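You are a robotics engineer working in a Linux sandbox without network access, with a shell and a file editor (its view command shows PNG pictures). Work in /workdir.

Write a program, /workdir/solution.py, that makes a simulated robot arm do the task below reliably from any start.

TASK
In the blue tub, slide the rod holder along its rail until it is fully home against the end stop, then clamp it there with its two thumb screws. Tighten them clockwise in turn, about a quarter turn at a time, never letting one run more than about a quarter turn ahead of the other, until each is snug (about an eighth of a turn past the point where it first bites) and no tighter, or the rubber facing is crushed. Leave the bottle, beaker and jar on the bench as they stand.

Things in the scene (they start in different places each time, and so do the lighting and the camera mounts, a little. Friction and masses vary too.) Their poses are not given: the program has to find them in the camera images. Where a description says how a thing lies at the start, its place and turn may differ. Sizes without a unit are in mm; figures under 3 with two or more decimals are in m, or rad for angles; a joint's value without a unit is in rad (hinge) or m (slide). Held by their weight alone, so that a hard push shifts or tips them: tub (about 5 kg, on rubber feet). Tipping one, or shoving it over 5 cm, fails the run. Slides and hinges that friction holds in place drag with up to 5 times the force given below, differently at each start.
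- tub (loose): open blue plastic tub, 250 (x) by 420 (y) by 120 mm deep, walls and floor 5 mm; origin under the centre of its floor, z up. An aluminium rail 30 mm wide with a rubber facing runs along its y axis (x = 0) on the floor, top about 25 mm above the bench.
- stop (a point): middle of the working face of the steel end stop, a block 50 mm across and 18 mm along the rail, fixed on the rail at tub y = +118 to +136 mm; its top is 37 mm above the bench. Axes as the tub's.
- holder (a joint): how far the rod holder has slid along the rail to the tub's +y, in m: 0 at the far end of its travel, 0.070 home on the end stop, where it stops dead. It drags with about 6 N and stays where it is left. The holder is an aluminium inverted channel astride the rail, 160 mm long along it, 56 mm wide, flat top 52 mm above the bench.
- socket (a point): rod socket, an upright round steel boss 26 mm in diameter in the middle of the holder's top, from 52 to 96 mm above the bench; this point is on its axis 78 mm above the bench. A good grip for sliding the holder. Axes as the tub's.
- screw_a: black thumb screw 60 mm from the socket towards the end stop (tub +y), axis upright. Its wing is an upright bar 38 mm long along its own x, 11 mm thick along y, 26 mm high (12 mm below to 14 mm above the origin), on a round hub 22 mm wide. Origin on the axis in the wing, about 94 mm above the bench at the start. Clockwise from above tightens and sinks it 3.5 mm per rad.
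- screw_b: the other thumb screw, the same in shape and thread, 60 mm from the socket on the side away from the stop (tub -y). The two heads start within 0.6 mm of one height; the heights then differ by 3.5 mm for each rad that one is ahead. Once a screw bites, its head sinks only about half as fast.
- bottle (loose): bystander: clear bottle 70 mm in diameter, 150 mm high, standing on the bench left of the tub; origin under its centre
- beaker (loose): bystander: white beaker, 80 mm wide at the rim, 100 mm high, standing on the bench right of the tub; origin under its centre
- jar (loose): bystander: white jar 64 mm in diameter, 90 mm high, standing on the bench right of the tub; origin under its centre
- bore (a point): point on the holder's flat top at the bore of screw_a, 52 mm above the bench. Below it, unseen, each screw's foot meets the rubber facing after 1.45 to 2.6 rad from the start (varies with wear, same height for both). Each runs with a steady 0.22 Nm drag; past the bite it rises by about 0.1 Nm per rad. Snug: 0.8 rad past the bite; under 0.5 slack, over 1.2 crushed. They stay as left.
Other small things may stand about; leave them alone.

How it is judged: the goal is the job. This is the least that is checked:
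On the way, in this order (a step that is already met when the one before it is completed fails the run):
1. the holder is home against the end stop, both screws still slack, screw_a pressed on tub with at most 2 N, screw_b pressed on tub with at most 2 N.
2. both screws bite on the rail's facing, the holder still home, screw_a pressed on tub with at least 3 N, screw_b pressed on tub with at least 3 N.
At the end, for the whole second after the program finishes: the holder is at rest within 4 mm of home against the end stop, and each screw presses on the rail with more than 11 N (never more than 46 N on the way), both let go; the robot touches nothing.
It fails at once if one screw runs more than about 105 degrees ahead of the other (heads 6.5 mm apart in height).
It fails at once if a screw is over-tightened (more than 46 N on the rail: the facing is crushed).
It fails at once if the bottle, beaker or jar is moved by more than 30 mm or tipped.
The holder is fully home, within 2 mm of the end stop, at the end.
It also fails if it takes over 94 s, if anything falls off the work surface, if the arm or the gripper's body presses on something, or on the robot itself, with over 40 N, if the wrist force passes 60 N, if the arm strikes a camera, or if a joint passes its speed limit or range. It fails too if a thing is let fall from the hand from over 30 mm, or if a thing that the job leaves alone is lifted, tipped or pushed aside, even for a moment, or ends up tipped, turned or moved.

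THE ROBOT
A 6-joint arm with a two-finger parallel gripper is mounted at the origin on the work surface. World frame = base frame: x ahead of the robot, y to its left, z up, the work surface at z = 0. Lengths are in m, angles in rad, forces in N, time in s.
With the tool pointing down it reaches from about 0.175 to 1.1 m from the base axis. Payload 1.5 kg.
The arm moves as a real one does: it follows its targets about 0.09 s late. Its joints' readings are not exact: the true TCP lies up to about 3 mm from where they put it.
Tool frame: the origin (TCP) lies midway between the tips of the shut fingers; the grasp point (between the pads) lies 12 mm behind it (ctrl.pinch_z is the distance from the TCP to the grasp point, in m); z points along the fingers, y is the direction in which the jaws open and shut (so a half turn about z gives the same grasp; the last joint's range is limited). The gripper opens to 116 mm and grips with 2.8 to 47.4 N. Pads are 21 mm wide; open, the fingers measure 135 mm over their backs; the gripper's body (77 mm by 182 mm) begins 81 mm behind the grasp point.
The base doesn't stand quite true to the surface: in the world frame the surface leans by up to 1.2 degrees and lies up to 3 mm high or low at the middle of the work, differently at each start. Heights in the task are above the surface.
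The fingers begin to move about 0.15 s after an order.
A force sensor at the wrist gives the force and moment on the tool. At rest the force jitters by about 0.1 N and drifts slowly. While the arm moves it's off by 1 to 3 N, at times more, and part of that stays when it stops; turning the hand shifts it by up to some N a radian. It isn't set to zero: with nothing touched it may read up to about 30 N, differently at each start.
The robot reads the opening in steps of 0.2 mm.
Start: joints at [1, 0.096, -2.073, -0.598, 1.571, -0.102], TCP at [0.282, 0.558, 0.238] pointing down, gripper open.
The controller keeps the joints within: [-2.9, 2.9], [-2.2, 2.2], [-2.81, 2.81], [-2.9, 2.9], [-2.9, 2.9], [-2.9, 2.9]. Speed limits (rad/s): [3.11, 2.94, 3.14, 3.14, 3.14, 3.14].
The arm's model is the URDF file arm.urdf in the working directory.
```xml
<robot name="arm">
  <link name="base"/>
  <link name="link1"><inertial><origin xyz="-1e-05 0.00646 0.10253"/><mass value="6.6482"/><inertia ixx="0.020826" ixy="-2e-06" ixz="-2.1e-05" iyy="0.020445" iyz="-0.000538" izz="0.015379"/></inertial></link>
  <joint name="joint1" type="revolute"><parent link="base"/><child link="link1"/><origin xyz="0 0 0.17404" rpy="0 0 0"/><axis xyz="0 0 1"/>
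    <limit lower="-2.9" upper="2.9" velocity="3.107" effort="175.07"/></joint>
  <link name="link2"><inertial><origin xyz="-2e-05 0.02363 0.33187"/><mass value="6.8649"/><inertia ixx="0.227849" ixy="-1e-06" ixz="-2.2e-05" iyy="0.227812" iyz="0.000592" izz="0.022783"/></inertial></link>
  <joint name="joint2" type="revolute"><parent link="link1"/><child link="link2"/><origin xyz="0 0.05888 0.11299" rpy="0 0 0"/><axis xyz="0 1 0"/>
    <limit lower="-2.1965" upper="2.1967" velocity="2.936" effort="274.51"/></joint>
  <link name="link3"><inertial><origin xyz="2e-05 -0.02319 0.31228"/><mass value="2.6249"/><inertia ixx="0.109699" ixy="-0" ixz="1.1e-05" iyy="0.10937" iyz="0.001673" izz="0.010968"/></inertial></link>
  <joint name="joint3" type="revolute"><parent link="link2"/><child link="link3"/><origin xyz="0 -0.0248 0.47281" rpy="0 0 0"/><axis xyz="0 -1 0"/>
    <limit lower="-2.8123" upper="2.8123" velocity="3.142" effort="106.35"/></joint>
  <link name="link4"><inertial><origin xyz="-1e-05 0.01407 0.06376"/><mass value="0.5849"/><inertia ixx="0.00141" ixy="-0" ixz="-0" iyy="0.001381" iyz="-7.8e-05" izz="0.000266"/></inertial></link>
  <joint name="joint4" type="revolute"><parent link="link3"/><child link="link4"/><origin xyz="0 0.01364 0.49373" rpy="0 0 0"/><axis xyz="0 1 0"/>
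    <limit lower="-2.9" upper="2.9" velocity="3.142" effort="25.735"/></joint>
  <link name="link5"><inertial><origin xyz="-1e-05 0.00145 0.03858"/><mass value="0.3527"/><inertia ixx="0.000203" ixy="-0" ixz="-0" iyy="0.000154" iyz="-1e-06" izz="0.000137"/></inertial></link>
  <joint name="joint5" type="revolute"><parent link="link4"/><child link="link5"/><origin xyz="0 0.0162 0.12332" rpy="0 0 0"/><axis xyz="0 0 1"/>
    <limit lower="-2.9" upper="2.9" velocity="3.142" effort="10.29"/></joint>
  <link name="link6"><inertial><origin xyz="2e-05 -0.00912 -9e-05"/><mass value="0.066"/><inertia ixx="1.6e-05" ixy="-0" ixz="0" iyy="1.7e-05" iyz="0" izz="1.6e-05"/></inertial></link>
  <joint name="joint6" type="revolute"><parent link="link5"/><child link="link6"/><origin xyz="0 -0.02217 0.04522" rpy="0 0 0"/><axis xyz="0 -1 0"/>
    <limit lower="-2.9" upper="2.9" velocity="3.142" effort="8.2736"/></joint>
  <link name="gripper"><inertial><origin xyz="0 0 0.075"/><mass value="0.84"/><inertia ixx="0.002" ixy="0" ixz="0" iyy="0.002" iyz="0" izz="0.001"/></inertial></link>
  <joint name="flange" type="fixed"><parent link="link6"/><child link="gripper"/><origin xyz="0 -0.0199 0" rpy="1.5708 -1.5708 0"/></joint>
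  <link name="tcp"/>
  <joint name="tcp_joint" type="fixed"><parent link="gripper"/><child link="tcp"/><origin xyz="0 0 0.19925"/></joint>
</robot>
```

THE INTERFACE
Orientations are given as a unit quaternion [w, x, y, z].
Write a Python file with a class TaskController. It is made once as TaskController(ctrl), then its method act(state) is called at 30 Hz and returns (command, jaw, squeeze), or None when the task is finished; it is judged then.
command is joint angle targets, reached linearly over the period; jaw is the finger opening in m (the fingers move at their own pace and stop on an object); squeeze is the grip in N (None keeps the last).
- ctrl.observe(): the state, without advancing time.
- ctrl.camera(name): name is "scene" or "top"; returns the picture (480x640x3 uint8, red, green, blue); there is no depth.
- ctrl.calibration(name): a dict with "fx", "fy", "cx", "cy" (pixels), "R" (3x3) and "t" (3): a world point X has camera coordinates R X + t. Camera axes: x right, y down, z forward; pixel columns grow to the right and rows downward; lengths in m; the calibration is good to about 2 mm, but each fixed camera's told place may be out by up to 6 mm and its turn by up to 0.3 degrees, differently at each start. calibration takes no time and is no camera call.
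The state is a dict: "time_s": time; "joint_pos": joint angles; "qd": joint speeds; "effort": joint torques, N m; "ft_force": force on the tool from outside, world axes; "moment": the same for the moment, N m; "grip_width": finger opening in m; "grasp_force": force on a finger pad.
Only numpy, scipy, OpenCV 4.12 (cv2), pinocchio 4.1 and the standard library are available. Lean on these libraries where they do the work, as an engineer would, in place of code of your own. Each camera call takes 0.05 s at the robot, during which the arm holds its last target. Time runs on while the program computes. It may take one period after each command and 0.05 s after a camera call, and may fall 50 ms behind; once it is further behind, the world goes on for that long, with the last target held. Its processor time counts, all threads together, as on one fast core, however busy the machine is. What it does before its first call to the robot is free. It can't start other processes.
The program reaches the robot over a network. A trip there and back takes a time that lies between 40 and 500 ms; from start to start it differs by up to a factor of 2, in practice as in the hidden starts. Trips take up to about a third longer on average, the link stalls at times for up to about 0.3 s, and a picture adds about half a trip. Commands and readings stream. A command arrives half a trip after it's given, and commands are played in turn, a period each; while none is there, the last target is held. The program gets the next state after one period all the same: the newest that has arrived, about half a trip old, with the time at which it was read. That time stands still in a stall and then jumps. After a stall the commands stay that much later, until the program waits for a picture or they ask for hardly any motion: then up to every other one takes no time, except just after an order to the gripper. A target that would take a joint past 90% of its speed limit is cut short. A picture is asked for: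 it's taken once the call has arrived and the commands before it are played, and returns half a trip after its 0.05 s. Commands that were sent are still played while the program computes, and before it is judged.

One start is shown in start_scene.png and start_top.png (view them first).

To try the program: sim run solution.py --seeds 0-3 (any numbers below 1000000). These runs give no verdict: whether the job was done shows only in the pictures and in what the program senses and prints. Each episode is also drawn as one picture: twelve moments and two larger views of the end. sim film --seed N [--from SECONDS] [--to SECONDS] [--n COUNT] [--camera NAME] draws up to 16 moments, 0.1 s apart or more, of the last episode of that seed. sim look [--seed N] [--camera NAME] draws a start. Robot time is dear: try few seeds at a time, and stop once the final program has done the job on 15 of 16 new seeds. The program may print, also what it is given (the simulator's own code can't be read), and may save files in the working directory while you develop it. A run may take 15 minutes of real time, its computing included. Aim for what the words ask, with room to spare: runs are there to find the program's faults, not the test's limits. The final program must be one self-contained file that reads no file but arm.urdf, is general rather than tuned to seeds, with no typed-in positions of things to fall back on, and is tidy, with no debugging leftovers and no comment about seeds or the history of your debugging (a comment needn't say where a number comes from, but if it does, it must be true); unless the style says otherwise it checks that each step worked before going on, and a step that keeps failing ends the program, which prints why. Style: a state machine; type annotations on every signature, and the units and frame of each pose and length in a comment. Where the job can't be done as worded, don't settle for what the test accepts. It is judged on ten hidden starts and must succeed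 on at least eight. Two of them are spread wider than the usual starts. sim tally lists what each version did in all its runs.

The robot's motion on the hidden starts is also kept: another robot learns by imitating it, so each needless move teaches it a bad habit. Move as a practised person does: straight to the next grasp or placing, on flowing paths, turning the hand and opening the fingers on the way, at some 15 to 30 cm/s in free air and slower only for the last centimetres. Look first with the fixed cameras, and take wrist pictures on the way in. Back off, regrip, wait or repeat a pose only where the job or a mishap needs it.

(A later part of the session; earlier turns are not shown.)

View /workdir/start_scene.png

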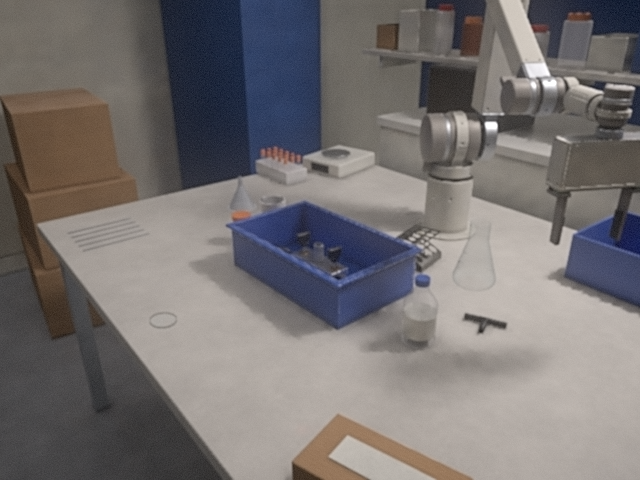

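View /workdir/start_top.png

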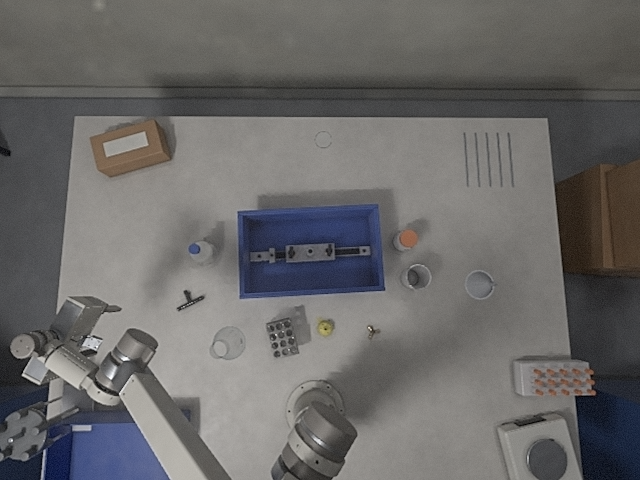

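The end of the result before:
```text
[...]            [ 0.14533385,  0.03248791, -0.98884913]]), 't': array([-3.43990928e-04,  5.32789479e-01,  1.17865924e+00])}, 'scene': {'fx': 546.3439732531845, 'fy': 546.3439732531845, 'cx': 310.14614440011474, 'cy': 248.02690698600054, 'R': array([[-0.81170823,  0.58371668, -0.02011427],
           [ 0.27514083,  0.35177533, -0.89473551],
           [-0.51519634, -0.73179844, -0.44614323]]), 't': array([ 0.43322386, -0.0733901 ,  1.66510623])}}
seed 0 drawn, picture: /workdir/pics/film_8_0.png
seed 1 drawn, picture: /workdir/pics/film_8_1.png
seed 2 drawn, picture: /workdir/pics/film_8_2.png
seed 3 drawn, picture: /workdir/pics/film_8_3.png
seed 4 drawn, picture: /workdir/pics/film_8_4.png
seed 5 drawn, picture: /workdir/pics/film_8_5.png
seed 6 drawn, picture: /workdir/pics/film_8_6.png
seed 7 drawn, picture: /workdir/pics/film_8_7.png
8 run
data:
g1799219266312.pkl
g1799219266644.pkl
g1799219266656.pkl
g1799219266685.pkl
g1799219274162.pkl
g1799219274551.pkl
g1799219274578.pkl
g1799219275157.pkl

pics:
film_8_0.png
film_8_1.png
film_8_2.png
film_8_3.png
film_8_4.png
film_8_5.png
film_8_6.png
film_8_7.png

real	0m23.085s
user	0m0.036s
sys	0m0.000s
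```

```bash
cd /workdir; cat > /tmp/v.py <<'E'
import pickle,glob,cv2,numpy as np
T=[];S=[]
for f in sorted(glob.glob('data/g*.pkl')):
    d=pickle.load(open(f,'rb')); print(f,d['cal']['top']['t'], np.std([s['moment'] for s in d['log']],0),np.std([s['effort'] for s in d['log']],0), np.std(d['top'][0].astype(float)-d['top'][1])/1.41)
    T.append(cv2.resize(np.mean(d['top'],0).astype('uint8')[170:330,210:420,::-1],None,fx=2.4,fy=2.4,interpolation=cv2.INTER_CUBIC))
    S.append(cv2.resize(np.mean(d['scene'],0).astype('uint8')[180:340,210:440,::-1],None,fx=2.2,fy=2.2,interpolation=cv2.INTER_CUBIC))
for n,L in(('a',T),('b',S)): cv2.imwrite(f'/tmp/{n}.png',np.vstack([np.hstack(L[:4]),np.hstack(L[4:8])]))
print([s['time_s'] for s in d['log']])
E
python /tmp/v.py
```

View /tmp/a.png

View /tmp/b.png

View /workdir/pics/film_8_0.png

```text
data/g1799219266312.pkl [-0.005577    0.5387682   1.18392223] [0.0029492  0.00354378 0.00470766] [0.00503059 0.90877928 0.38714985 0.04378969 0.00397789 0.00386162] 2.925178450863538
data/g1799219266644.pkl [-0.01721093  0.54065703  1.20326937] [0.00208044 0.00365616 0.00343785] [0.00754506 0.92049255 0.48722601 0.04466439 0.00558842 0.00532233] 3.107464291288363
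data/g1799219266656.pkl [0.00488205 0.5168187  1.20799897] [0.00322572 0.00342306 0.00431891] [0.00984603 0.92206147 0.39187428 0.04334697 0.0036715  0.00421284] 3.072780675865289
data/g1799219266685.pkl [0.01631485 0.53523496 1.20794241] [0.00507292 0.0033158  0.00402579] [0.01065421 0.74210539 0.39892217 0.04281727 0.00376012 0.0044571 ] 2.851174619274956
data/g1799219274162.pkl [-3.43990928e-04  5.32789479e-01  1.17865924e+00] [0.00428722 0.00420668 0.00388907] [0.0077594  0.77209329 0.39223244 0.04258937 0.00473068 0.00461764] 3.013570944140811
data/g1799219274551.pkl [-0.01863343  0.54144787  1.21163977] [0.0020872  0.00287455 0.00189086] [0.00648393 0.78237305 0.38476014 0.03858593 0.00353179 0.00500064] 2.7652652953320342
data/g1799219274578.pkl [0.00160264 0.52694353 1.19586864] [0.00311067 0.00346463 0.00324075] [0.00357673 0.73025879 0.46647003 0.03974766 0.00578098 0.00439761] 3.0308464453617794
data/g1799219275157.pkl [0.00460244 0.54009953 1.21041916] [0.00370975 0.00491526 0.00312229] [0.00631809 0.96201373 0.42826068 0.04468735 0.00414897 0.00366405] 2.89530002914872
[0.0, 1.0583, 1.1083, 1.1417, 1.175, 1.2167, 1.2333, 1.275, 1.275, 1.275, 1.375, 1.4083, 1.4417, 1.4833, 1.5, 1.55]
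```

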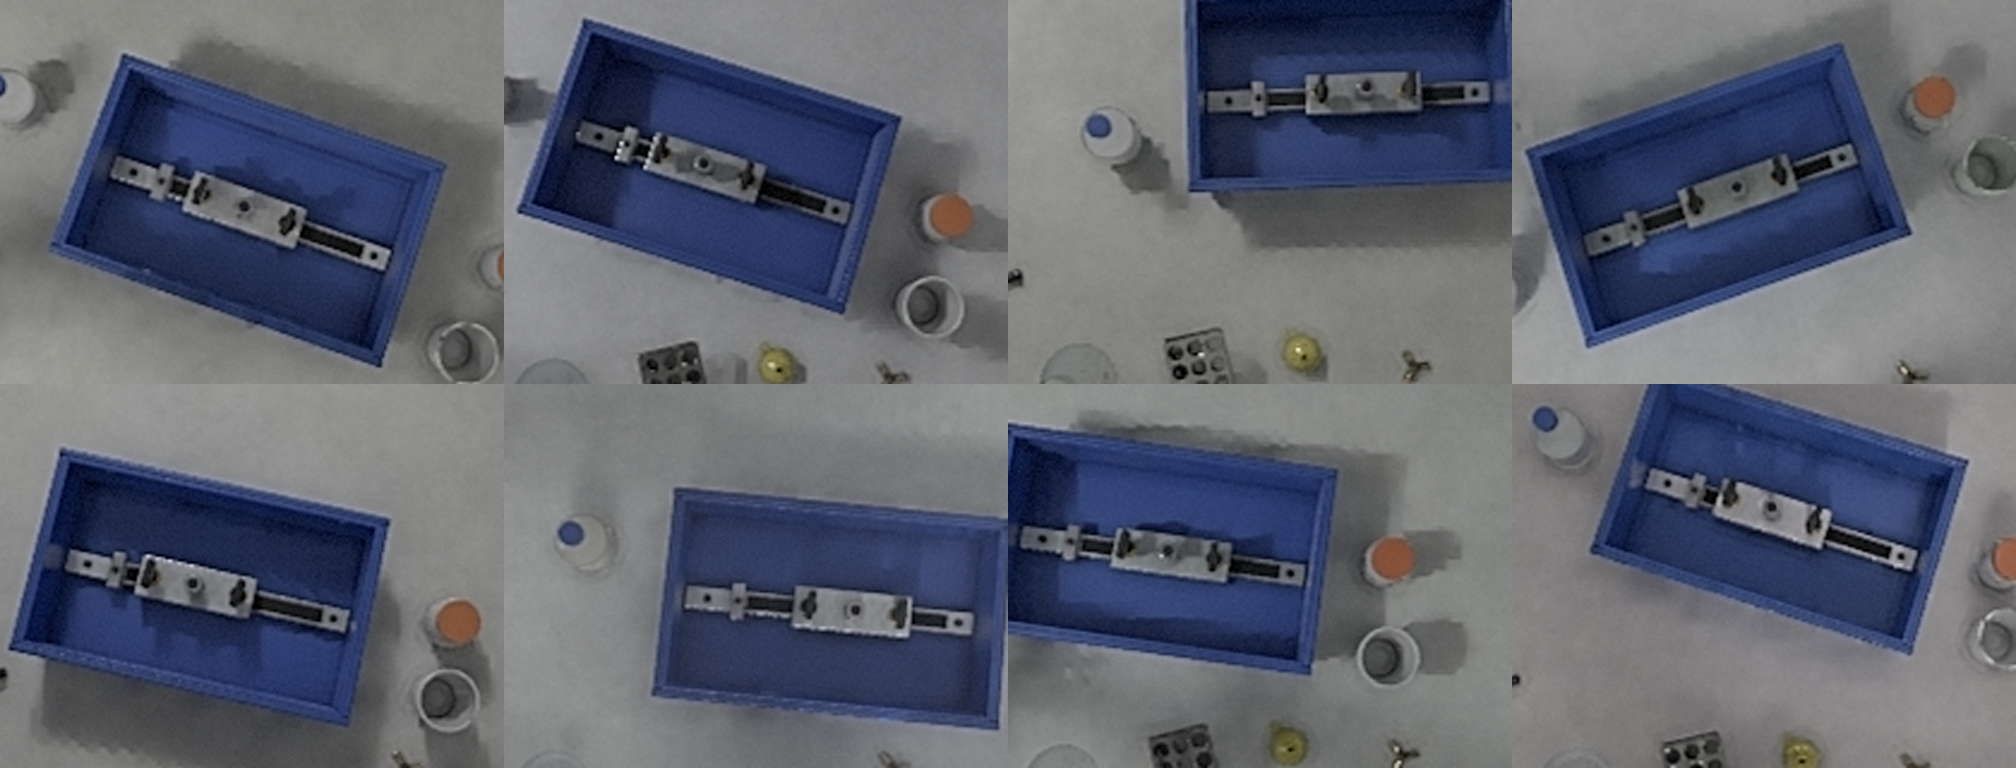

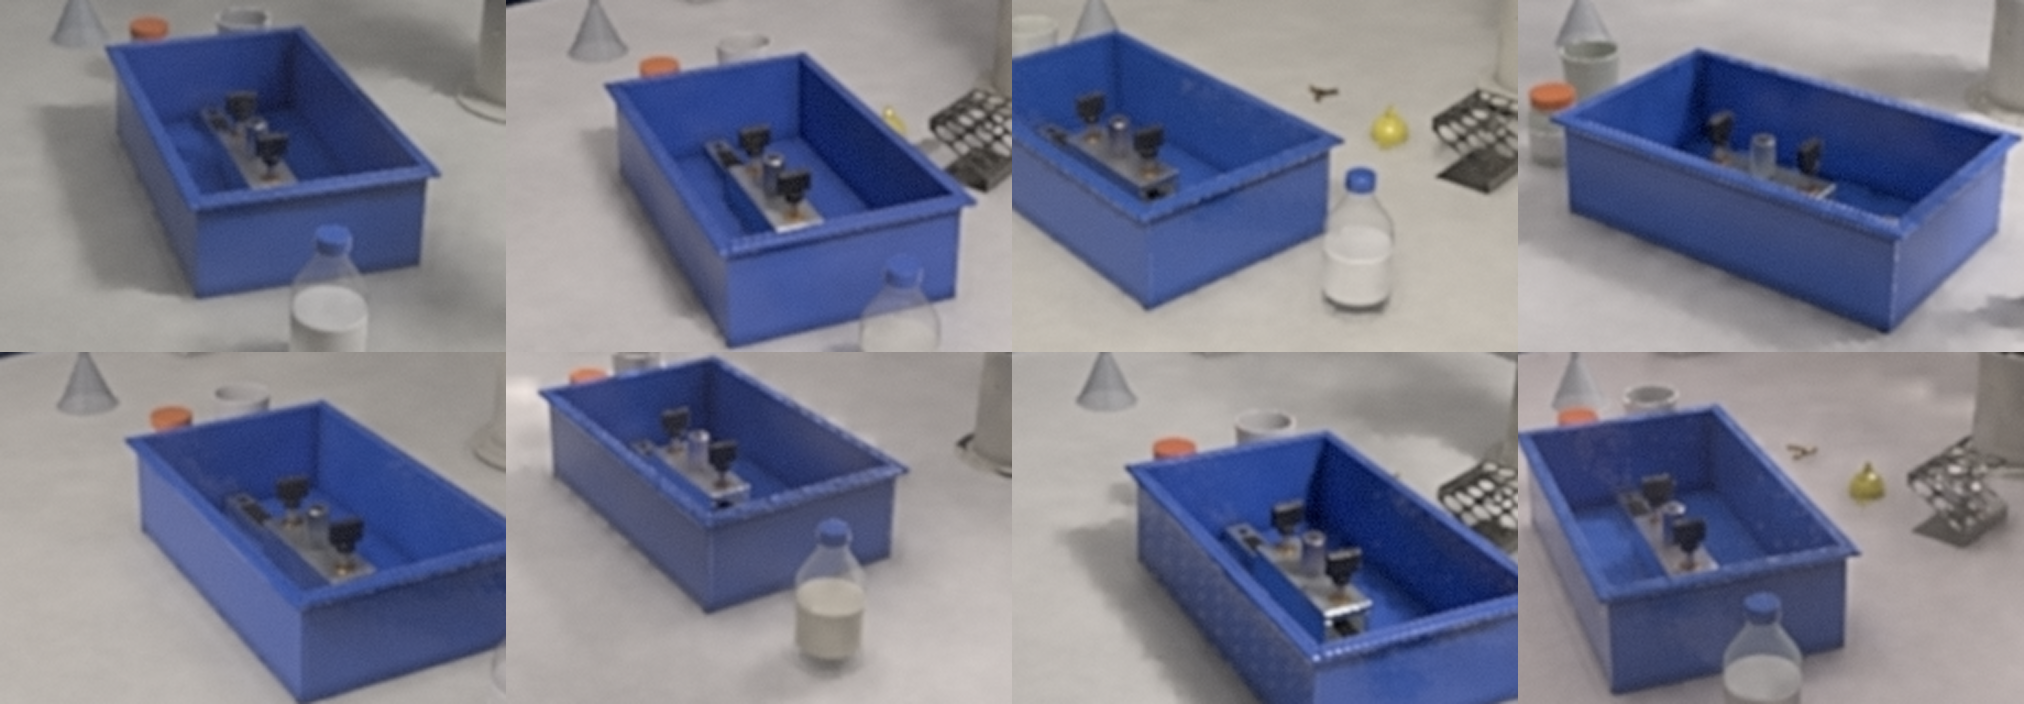

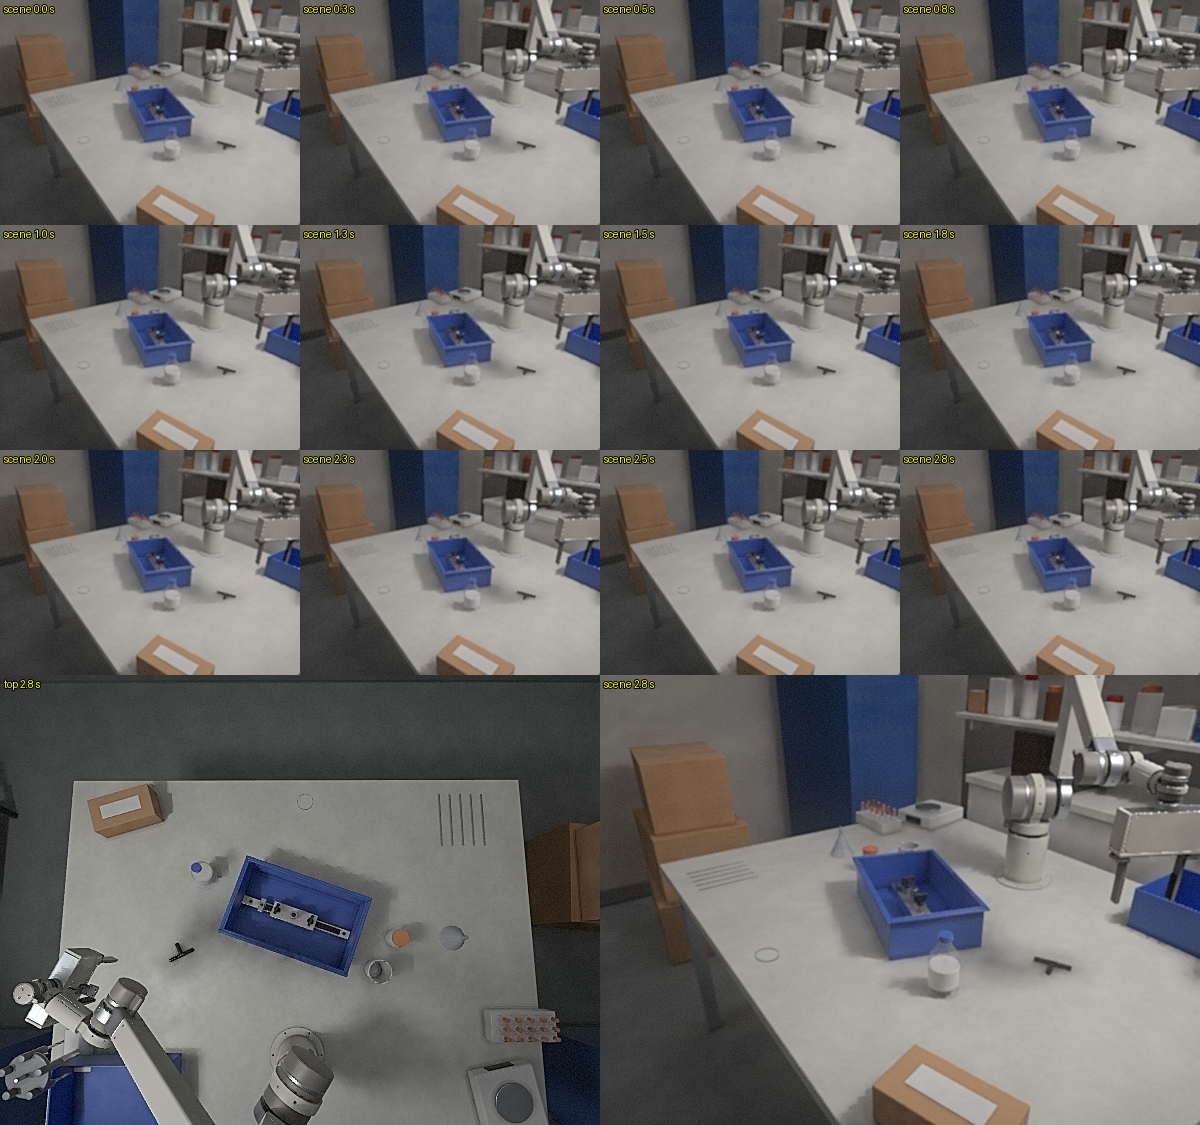

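```bash
cd /workdir; cat > /tmp/v2.py <<'E'
import pickle,glob,cv2,numpy as np
from scipy.optimize import least_squares
from scipy.spatial.transform import Rotation as Rot
from scipy.ndimage import map_coordinates
def proj(c,X,e=np.zeros(6)):
    C=-c['R'].T@c['t']+e[:3]; R=Rot.from_rotvec(e[3:]).as_matrix()@c['R']
    P=(X-C)@R.T
    return np.stack([c['fx']*P[...,0]/P[...,2]+c['cx'],c['fy']*P[...,1]/P[...,2]+c['cy']],-1)
def back(c,uv,z):
    d=np.c_[(uv[:,0]-c['cx'])/c['fx'],(uv[:,1]-c['cy'])/c['fy'],np.ones(len(uv))]@c['R']; C=-c['R'].T@c['t']
    return C+d*((z-C[2])/d[:,2])[:,None]
def blue(im): return im[...,2]-0.5*(im[...,0]+im[...,1])
def W(p,X): return X@(Rot.from_rotvec([p[4],p[5],0])*Rot.from_rotvec([0,0,p[3]])).as_matrix().T+p[:3]
out=[];out2=[]
for f in sorted(glob.glob('data/g*.pkl')):
    d=pickle.load(open(f,'rb')); c=d['cal']['top']; im=np.mean(d['top'],0).astype('f4')
    b=blue(im); m=(b>0.25*im.mean(2)).astype('u1')
    for k in cv2.findContours(m,cv2.RETR_EXTERNAL,cv2.CHAIN_APPROX_NONE)[0]:
        if len(k)<200: continue
        (x,y),(w,h),a=cv2.minAreaRect(back(c,k[:,0].astype(float),.12)[:,:2].astype('f4'))
        if abs(max(w,h)-.44)<.03 and abs(min(w,h)-.27)<.03:
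            a=np.radians(a)+(np.pi/2 if w>h else 0); a=(a+np.pi/2)%np.pi-np.pi/2; p=np.array([x,y,0,a,0,0]); print(np.round([x,y,w,h,a],4))
    gx,gy=np.meshgrid(np.arange(.24,-.24,-.0005),np.arange(.05,-.05,-.0005))
    uv=proj(c,W(p,np.stack([gy,gx,0*gx+.052],-1))).astype('f4')
    out.append(cv2.remap(im,uv[...,0],uv[...,1],cv2.INTER_CUBIC))
    s=cv2.resize(np.mean(d['scene'],0).astype('u1')[150:360,190:470],None,fx=3,fy=3,interpolation=cv2.INTER_CUBIC)
    for hx,hy,z in((.135,.22,.12),(.125,.21,0)):
        q=proj(d['cal']['scene'],W(p,np.array([[hx,hy,z],[-hx,hy,z],[-hx,-hy,z],[hx,-hy,z]])))
        cv2.polylines(s,[((q-[190,150]+.5)*3-.5).round().astype('i4')],True,(255,255,0))
    out2.append(s)
cv2.imwrite('/tmp/a.png',np.clip(np.hstack([np.vstack(out[:4]),np.vstack(out[4:8])])[...,::-1]*1.5,0,255))
cv2.imwrite('/tmp/b.png',np.hstack([np.vstack(out2[:2]),np.vstack(out2[2:4])])[...,::-1])
E
python /tmp/v2.py
```

View /tmp/a.png

View /tmp/b.png

```text
[ 0.4797  0.0046  0.4455  0.2733 -0.3412]
[ 0.5352  0.0616  0.4464  0.2727 -0.2894]
[ 0.6198 -0.0955  0.2744  0.442   0.0589]
[0.4966 0.0772 0.2713 0.4412 0.314 ]
[ 0.4758  0.0862  0.4451  0.2768 -0.188 ]
[ 0.4627 -0.1028  0.4415  0.2744 -0.0839]
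[ 0.5254  0.1393  0.4462  0.2775 -0.1516]
[ 0.5899  0.0007  0.4401  0.273  -0.2949]
[ WARN:0@0.720] global loadsave.cpp:1063 imwrite_ Unsupported depth image for selected encoder is fallbacked to CV_8U.
```

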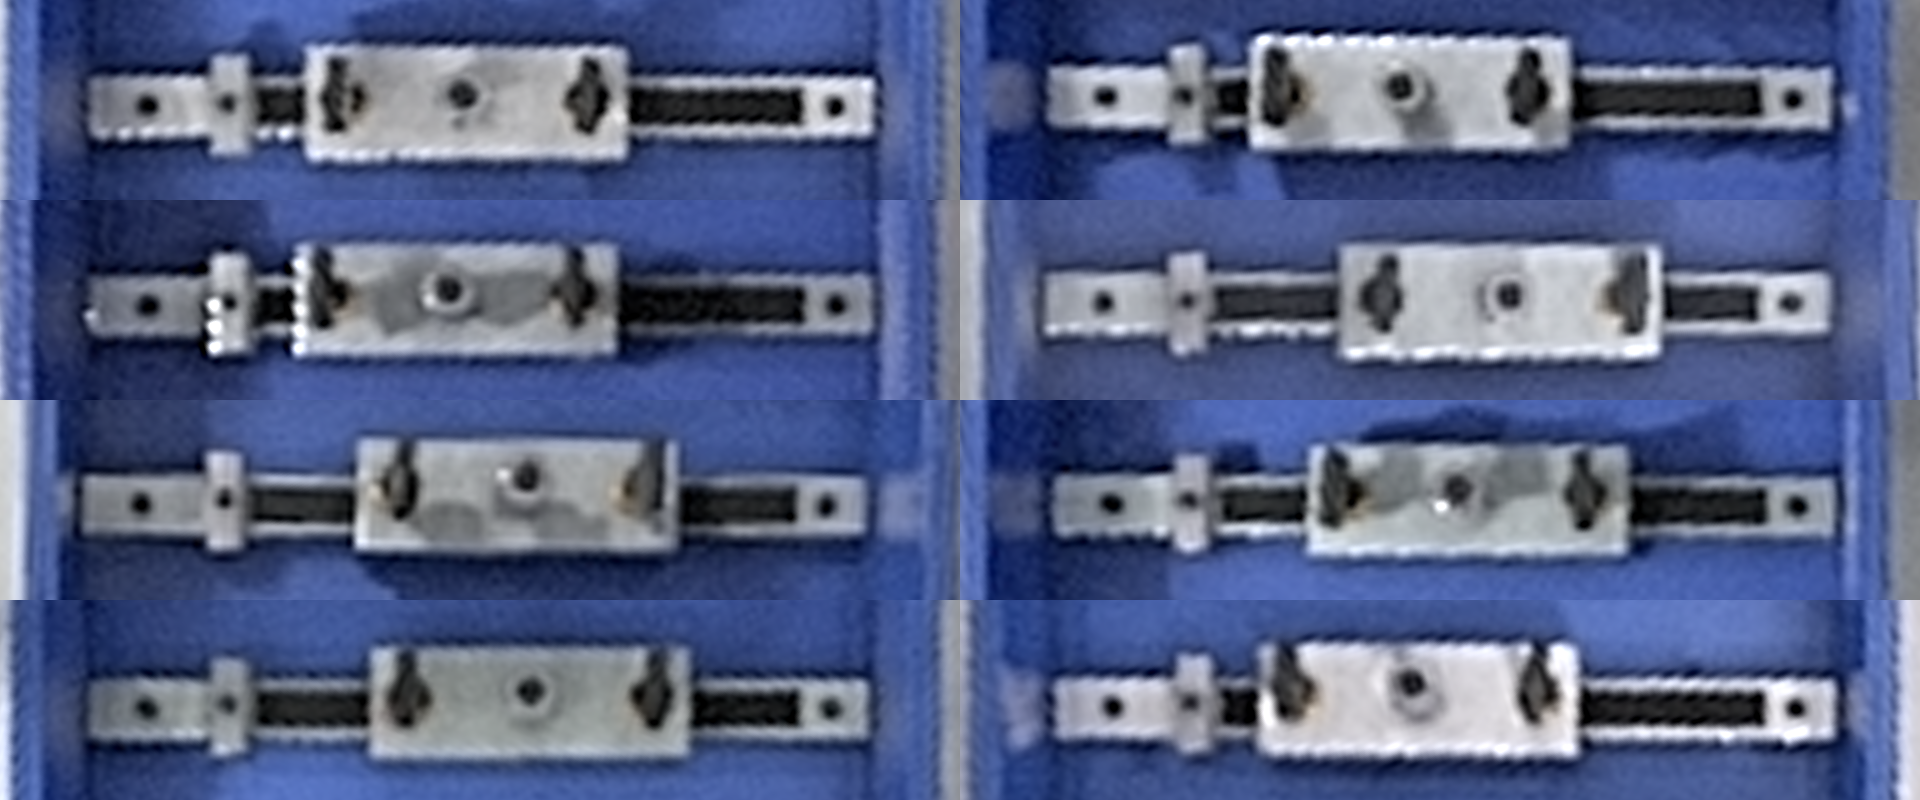

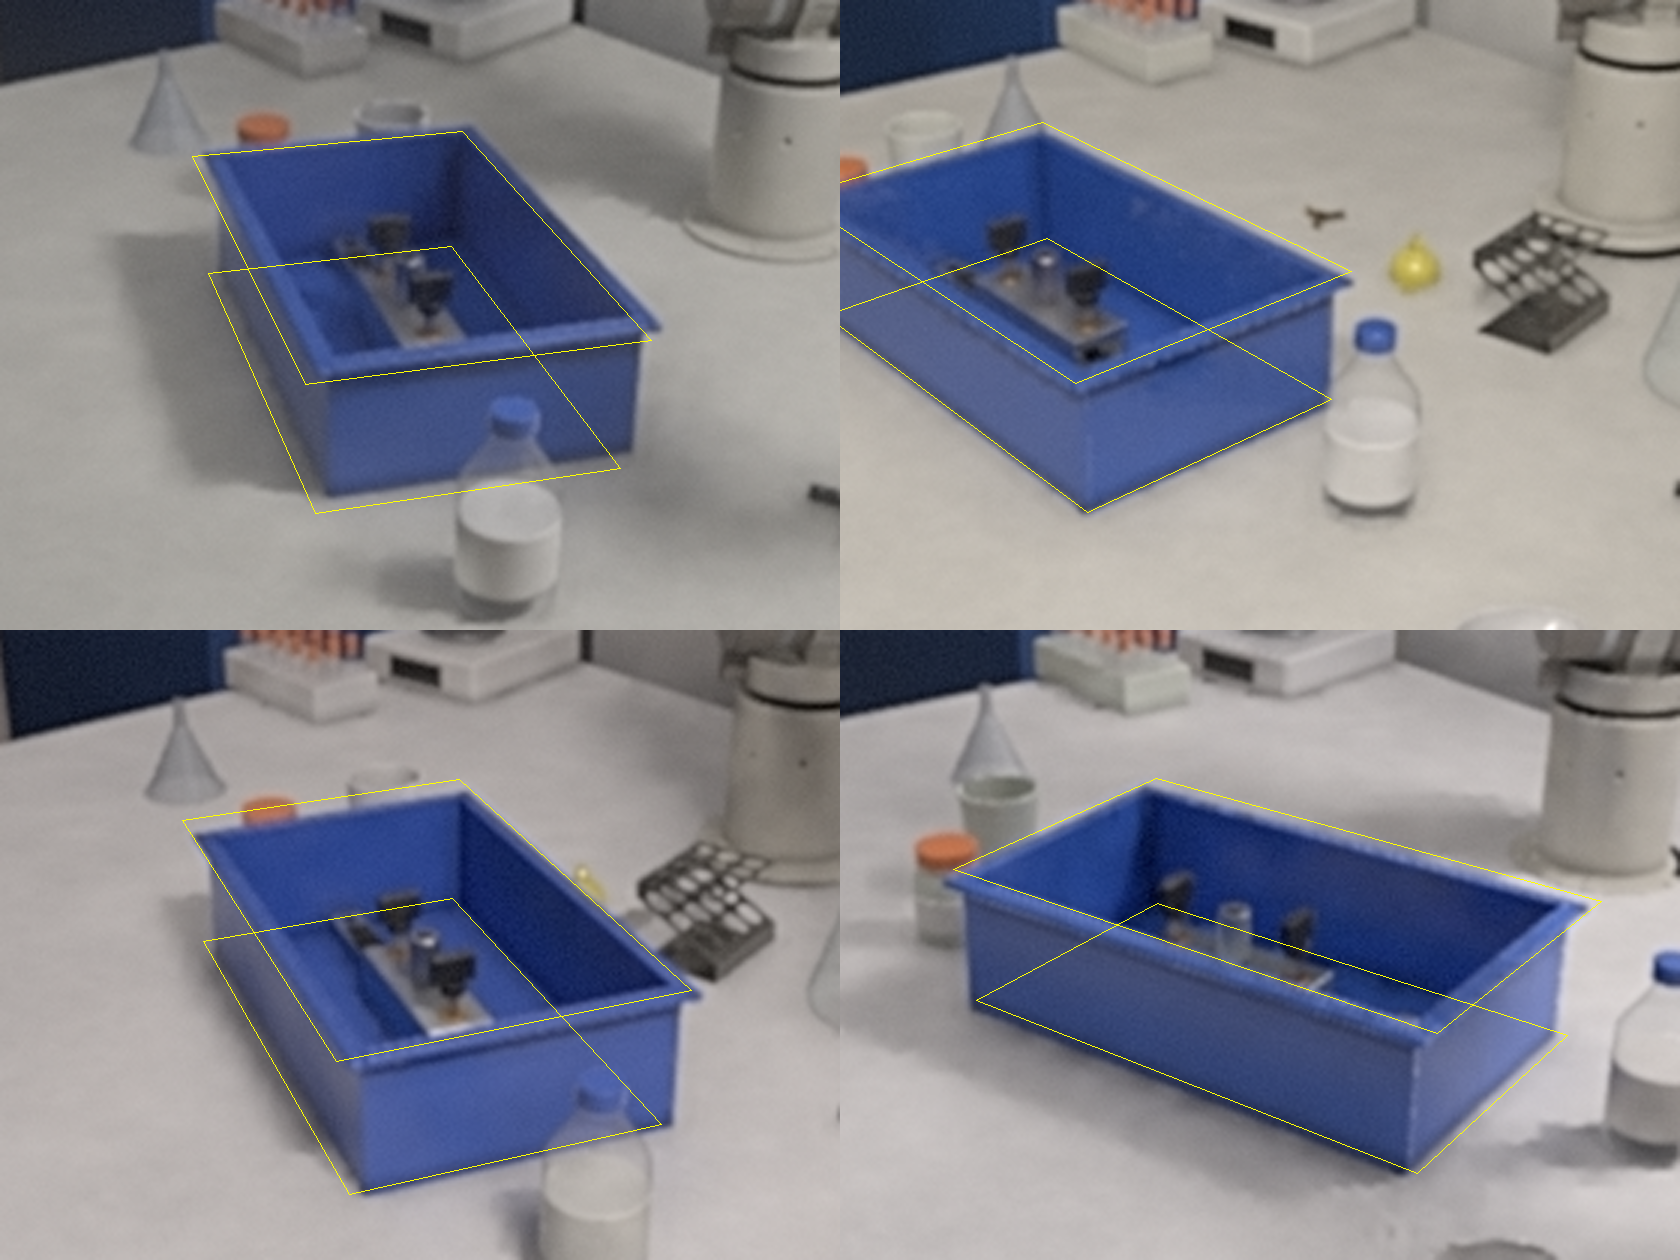

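```bash
cd /workdir; cat > p_head.py <<'E'
"""Slide the rod holder home, then clamp it with its two thumb screws.

Units are m, rad, N, N m and s throughout. Frames:
  world  the robot's base frame;
  tub    origin under the middle of the tub's floor, y along the rail towards the stop, z up.
"""
from __future__ import annotations

from collections import deque
from dataclasses import dataclass, field
from enum import Enum, auto
from pathlib import Path
from typing import Any, Callable, Generator, Optional

import cv2
import numpy as np
import pinocchio as pin
from scipy.ndimage import gaussian_filter1d, map_coordinates
from scipy.optimize import least_squares
from scipy.spatial.transform import Rotation

cv2.setNumThreads(1)

Array = np.ndarray

# ---------------------------------------------------------------- the parts (m, tub frame)
TUB_HALF = np.array([0.125, 0.210])  # half size of the walls, x and y
RIM_HALF = np.array([0.136, 0.221])  # half size of the lip round the top
RIM_Z = 0.120
STOP_Y, STOP_Z = 0.127, 0.037        # middle of the end stop's top
HOLDER_HALF, HOLDER_Z = 0.080, 0.052  # half length and top of the holder
HOME_Y = 0.038                       # the socket's y with the holder home
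TRAVEL = 0.070
SOCKET_WIDTH = 0.026
SCREW_OFFSET = 0.060                 # from the socket to each screw, along y
WING_LENGTH, WING_WIDTH, HUB_WIDTH = 0.038, 0.011, 0.022
WING_Z = 0.094                       # a screw's origin before it is turned


class Failure(Exception):
    """A step did not work; the message says why."""


E
cat > p_vision.py <<'E'
# ---------------------------------------------------------------- vision
@dataclass
class View:
    """A fixed camera's picture and calibration."""
    image: Array    # red, green, blue as floats
    focal: Array    # fx, fy in pixels
    centre: Array   # cx, cy in pixels
    pose: pin.SE3   # world -> camera, m

    @staticmethod
    def take(ctrl: Any, name: str, frames: int) -> View:
        cal = ctrl.calibration(name)
        image = np.mean([ctrl.camera(name) for _ in range(frames)], axis=0, dtype=np.float32)
        return View(image, np.array([cal["fx"], cal["fy"]]), np.array([cal["cx"], cal["cy"]]),
                    pin.SE3(np.array(cal["R"], float), np.array(cal["t"], float)))

    def corrected(self, error: Array) -> View:
        """The view with its camera shifted (m) and turned (rad) along its own axes."""
        return View(self.image, self.focal, self.centre,
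                    pin.SE3(pin.exp3(error[3:]), error[:3]) * self.pose)

    def project(self, tub: pin.SE3, points: Array) -> Array:
        """Pixels of points (m, tub frame), given the tub's pose in the world."""
        pose = self.pose * tub
        local = points @ pose.rotation.T + pose.translation
        return local[..., :2] / local[..., 2:] * self.focal + self.centre

    def on_level(self, pixels: Array, z: float) -> Array:
        """World x, y (m) of pixels that show points at world height z (m)."""
        eye = self.pose.inverse().translation
        rays = np.c_[(pixels - self.centre) / self.focal, np.ones(len(pixels))] @ self.pose.rotation
        return (eye + rays * ((z - eye[2]) / rays[:, 2:]))[:, :2]

    def plan(self, tub: pin.SE3, xs: Array, ys: Array, z: float) -> Array:
        """The picture resampled on a level grid (m, tub frame): rows along y, columns along x."""
        x, y = np.meshgrid(xs, ys)
        pixels = self.project(tub, np.dstack([x, y, np.full_like(x, z)])).astype(np.float32)
        return cv2.remap(self.image, pixels, None, cv2.INTER_CUBIC)


@dataclass
class Scene:
    """What the cameras found."""
    tub: pin.SE3               # tub -> world, m
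    socket_y: float            # m, tub frame
    wing_angles: list[float]   # rad from the tub's x axis, anticlockwise; screw a, screw b


def blueness(image: Array) -> Array:
    return image[..., 2] - 0.5 * (image[..., 0] + image[..., 1])


def tub_pose(params: Array) -> pin.SE3:
    """Tub -> world from x, y, z (m), lean about world x and y, and yaw (rad)."""
    lean = pin.exp3(np.array([params[3], params[4], 0.0]))
    return pin.SE3(lean @ pin.utils.rotate("z", params[5]), params[:3].copy())


def rough_tub(top: View) -> Array:
    """tub_pose parameters of the blue outline that best matches the tub's rim."""
    mask = (blueness(top.image) > 0.25 * top.image.mean(axis=2)).astype(np.uint8)
    contours, _ = cv2.findContours(mask, cv2.RETR_EXTERNAL, cv2.CHAIN_APPROX_SIMPLE)
    best, best_misfit = None, 0.08
    for contour in contours:
        if cv2.contourArea(contour) < 3000:
            continue
        # An opening takes off small blue things that touch the rim in the picture.
        blob = cv2.drawContours(np.zeros_like(mask), [contour], 0, 1, cv2.FILLED)
        blob = cv2.morphologyEx(blob, cv2.MORPH_OPEN, np.ones((21, 21), np.uint8))
        if not blob.any():
            continue
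        outline = top.on_level(cv2.convexHull(cv2.findNonZero(blob))[:, 0], RIM_Z)
        (x, y), size, degrees = cv2.minAreaRect(outline.astype(np.float32))
        misfit = np.abs(np.sort(size) - 2 * RIM_HALF).sum()
        if misfit < best_misfit:
            yaw = np.radians(degrees + (90 if size[0] > size[1] else 0))
            best, best_misfit = np.array([x, y, 0, 0, 0, yaw]), misfit
    if best is None:
        raise Failure("no blue tub in the top picture")
    # Only on the stop's side is there bare metal beside the rail at the stop's distance.
    beside = np.array([-0.021, -0.019, 0.019, 0.021])
    blue = blueness(top.plan(tub_pose(best), beside, np.array([STOP_Y, -STOP_Y]), STOP_Z))
    if blue[0].mean() > blue[1].mean():
        best[5] += np.pi
    return best


def silhouette(view: View, tub: pin.SE3) -> tuple[Array, Array]:
    """Points (m, tub frame) on the tub's outline in a view, and the outward pixel normals."""
    eye = (view.pose * tub).inverse().translation
    signs = np.array([[1, 1], [-1, 1], [-1, -1], [1, -1]])
    middle = view.project(tub, np.array([0, 0, RIM_Z / 2]))
    points, normals = [], []
    for first, second in zip(signs, np.roll(signs, -1, axis=0)):
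        outward = (first + second) / 2
        clearance = outward @ eye[:2] - np.abs(outward) @ RIM_HALF
        if clearance > 0.3:    # the wall faces the camera: its foot is the outline
            half, z = TUB_HALF, 0.0
        elif clearance < 0.08:  # the lip hides the wall
            half, z = RIM_HALF, RIM_Z
        else:
            continue
        edge = np.linspace([*first * half, z], [*second * half, z], 44)[2:-2]
        start, end = view.project(tub, edge[[0, -1]])
        normal = np.array([end[1] - start[1], start[0] - end[0]]) / np.linalg.norm(end - start)
        points.append(edge)
        normals.append(np.tile(normal * np.sign(normal @ (start - middle)), (len(edge), 1)))
    return np.vstack(points), np.vstack(normals)


def edge_offsets(blue: Array, pixels: Array, normals: Array, reach: float) -> Array:
    """How far along each normal (pixels, within reach) the blue falls off most steeply."""
    steps = np.arange(-reach - 2, reach + 2.01, 0.1)
    rays = pixels[:, None] + steps[:, None] * normals[:, None]
    profiles = map_coordinates(blue, [rays[..., 1], rays[..., 0]], order=1, mode="nearest")
    slopes = gaussian_filter1d(profiles, 10, axis=1, order=1, mode="nearest")
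    return steps[slopes.argmin(axis=1)]


def fit_tub(views: list[View], guess: Array) -> tuple[pin.SE3, list[View]]:
    """Fit the tub's pose and each camera's mounting error to the outline in all the views."""
    # Unknowns: the tub's pose, then per camera its shift, its turn and the blue's bleed (pixels).
    spread = np.r_[1, 1, 0.002, 0.010, 0.010, 10, np.tile([0.0035] * 3 + [0.002] * 3 + [0.3], len(views))]
    prior = np.r_[guess, np.zeros(7 * len(views))]
    blues = [blueness(view.image) for view in views]

    def unpack(scaled: Array) -> tuple[pin.SE3, list[View], Array]:
        params = prior + scaled * spread
        errors = params[6:].reshape(-1, 7)
        return tub_pose(params), [v.corrected(e[:6]) for v, e in zip(views, errors)], errors[:, 6]

    def misfit(scaled: Array, edges: list[tuple[Array, Array, Array]]) -> Array:
        tub, cameras, bleeds = unpack(scaled)
        return np.concatenate([((view.project(tub, points) - seen) * normals).sum(axis=1) + bleed
                               for view, bleed, (points, normals, seen) in zip(cameras, bleeds, edges)])

    scaled = np.zeros(len(prior))
    for reach in (12.0, 4.0, 1.5):
        tub, cameras, _ = unpack(scaled)
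        edges = []
        for view, blue in zip(cameras, blues):
            points, normals = silhouette(view, tub)
            pixels = view.project(tub, points)
            edges.append((points, normals, pixels + normals * edge_offsets(blue, pixels, normals, reach)[:, None]))
        soft = reach / 3  # pixels; larger misfits count for less
        scaled = least_squares(lambda s: np.r_[np.arcsinh(misfit(s, edges) / soft), s],
                               scaled, x_scale="jac", ftol=1e-4, max_nfev=12).x
    if np.mean(np.abs(misfit(scaled, edges)) < 1.0) < 0.7:
        raise Failure("the tub's outline does not fit the pictures")
    return unpack(scaled)[:2]


def find_holder(top: View, tub: pin.SE3) -> float:
    """The socket's y (m, tub frame), from the holder's two ends beside the rail."""
    step = 0.00025
    ys = np.arange(-0.14, 0.14, step)
    beside = np.array([-0.024, -0.022, -0.020, 0.020, 0.022, 0.024])
    red = top.plan(tub, beside, ys, HOLDER_Z)[..., 0].mean(axis=1)
    rise = gaussian_filter1d(red, 0.002 / step, order=1)
    candidates = np.arange(HOME_Y - TRAVEL - 0.006, HOME_Y + 0.003, step)
    ends = (np.interp(candidates - HOLDER_HALF, ys, rise).clip(0)
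            * np.interp(candidates + HOLDER_HALF, ys, -rise).clip(0))
    if np.sqrt(ends.max()) < 0.3 * np.abs(rise).max():
        raise Failure("no holder on the rail in the top picture")
    return float(candidates[ends.argmax()])


def find_wing(top: View, tub: pin.SE3, y: float) -> float:
    """Angle (rad from the tub's x axis) of the dark wing whose axis is at y (m, tub frame)."""
    grid = np.arange(-24, 25) * 0.001
    patch = top.plan(tub, grid, y + grid, WING_Z + 0.004)[..., 2]  # the blue floor is bright here
    patch = np.minimum(patch, np.median(patch))
    gx, gy = np.meshgrid(grid[3:-3], grid[3:-3])
    angles = np.radians(np.arange(-90, 90, 1.5))
    scores = []
    for angle in angles:
        along, across = gx * np.cos(angle) + gy * np.sin(angle), gy * np.cos(angle) - gx * np.sin(angle)
        bar = np.maximum(np.abs(along) - WING_LENGTH / 2, np.abs(across) - WING_WIDTH / 2)
        outside = np.minimum(bar, np.hypot(gx, gy) - HUB_WIDTH / 2)
        template = np.tanh(outside / 0.002).astype(np.float32)
        scores.append(cv2.matchTemplate(patch, template, cv2.TM_CCOEFF_NORMED).max())
    if max(scores) < 0.5:
        raise Failure("a thumb screw is not to be seen on the holder")
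    return float(angles[gaussian_filter1d(np.array(scores), 2, mode="wrap").argmax()])


def find_scene(top: View, side: View) -> Scene:
    tub, (top, _) = fit_tub([top, side], rough_tub(top))
    socket_y = find_holder(top, tub)
    return Scene(tub, socket_y, [find_wing(top, tub, socket_y + s * SCREW_OFFSET) for s in (1, -1)])


E
cat p_head.py p_vision.py > vis.py
cat > /tmp/v3.py <<'E'
import sys; sys.path.insert(0,'/workdir')
import pickle,glob,time,vis
from vis import *
class C:
    def __init__(s,d,k): s.d=d; s.k=k
    def calibration(s,n): return s.d['cal'][n]
    def camera(s,n): return s.d[n][s.k]
np.set_printoptions(precision=2,suppress=True,linewidth=200)
ls=vis.least_squares; last={}
def spy(*a,**k):
    r=ls(*a,**k); last['r']=r; return r
vis.least_squares=spy
out=[]
for f in sorted(glob.glob('data/g*.pkl')):
  d=pickle.load(open(f,'rb'))
  for k in range(2):
    c=C(d,k); t=time.process_time(); top=View.take(c,'top',1); side=View.take(c,'scene',1); s=find_scene(top,side); t=time.process_time()-t
    r=last['r']; res=np.sinh(r.fun[:-20])*.5
    print(f'{t:.2f}',s.tub.translation*1e3,np.degrees(pin.rpy.matrixToRpy(s.tub.rotation)),round(s.socket_y*1e3,1),np.degrees(s.wing_angles),'res',np.median(abs(res)).round(2),np.median(res.reshape(-1,40),1), r.x[6:])
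  tub,(top,_)=fit_tub([top,side],rough_tub(top))
  im=top.plan(tub,np.arange(-.04,.04,.00025),s.socket_y+np.arange(-.09,.09,.00025),.098).clip(0,170)*1.5
  im=np.ascontiguousarray(im.astype('u1'))
  for y,a in zip((.06,-.06),s.wing_angles):
    cv2.polylines(im,[cv2.boxPoints(((160,360+y*4000),(152,44),np.degrees(a))).astype('i4')],True,(255,255,0))
  cv2.circle(im,(160,360),52,(255,255,0)); out.append(im)
print(np.sqrt(np.diag(np.linalg.inv(r.jac.T@r.jac)))[:6]*[1000,1000,2,.57,.57,573])
cv2.imwrite('/tmp/a.png',np.vstack([np.hstack(out[:4]),np.hstack(out[4:8])])[...,::-1])
E
python /tmp/v3.py
```

View /tmp/a.png

```text
0.14 [472.52   3.33   1.  ] [  0.82   0.57 -19.61] 6.3 [-1.5 -6. ] res 0.09 [ 0.01  0.02 -0.02  0.01  0.01 -0.09  0.06] [-0.65 -1.13  0.02  0.64 -0.4  -0.15 -0.46  0.56 -1.19  0.71  0.63  0.69 -0.13 -1.44]
0.12 [472.44   3.24   1.05] [  0.8    0.59 -19.6 ] 6.3 [ 0. -6.] res 0.09 [-0.03  0.04 -0.    0.02 -0.02 -0.1   0.06] [-0.67 -1.16 -0.05  0.62 -0.41 -0.19 -0.51  0.57 -1.19  0.74  0.6   0.72 -0.09 -1.51]
0.13 [531.85  64.12  -0.78] [  1.43   0.02 -16.37] 11.8 [-1.5  0. ] res 0.07 [ 0.02 -0.   -0.02  0.02 -0.02 -0.01  0.11] [ 0.13 -0.83 -0.3   0.47  0.03 -0.18 -0.49  0.73  0.8   0.81 -1.12  0.78  0.04 -1.63]
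0.13 [531.94  64.08  -0.89] [  1.44   0.02 -16.36] 11.8 [0. 0.] res 0.08 [ 0.01  0.    0.02  0.01 -0.01 -0.02  0.09] [ 0.14 -0.81 -0.2   0.47 -0.01 -0.22 -0.47  0.72  0.8   0.8  -1.07  0.81  0.07 -1.59]
Traceback (most recent call last):
  File "/tmp/v3.py", line 17, in <module>
    c=C(d,k); t=time.process_time(); top=View.take(c,'top',1); side=View.take(c,'scene',1); s=find_scene(top,side); t=time.process_time()-t
                                                                                              ~~~~~~~~~~^^^^^^^^^^
  File "/workdir/vis.py", line 233, in find_scene
    return Scene(tub, socket_y, [find_wing(top, tub, socket_y + s * SCREW_OFFSET) for s in (1, -1)])
                                 ~~~~~~~~~^^^^^^^^^^^^^^^^^^^^^^^^^^^^^^^^^^^^^^^
  File "/workdir/vis.py", line 226, in find_wing
    raise Failure("a thumb screw is not to be seen on the holder")
vis.Failure: a thumb screw is not to be seen on the holder
```

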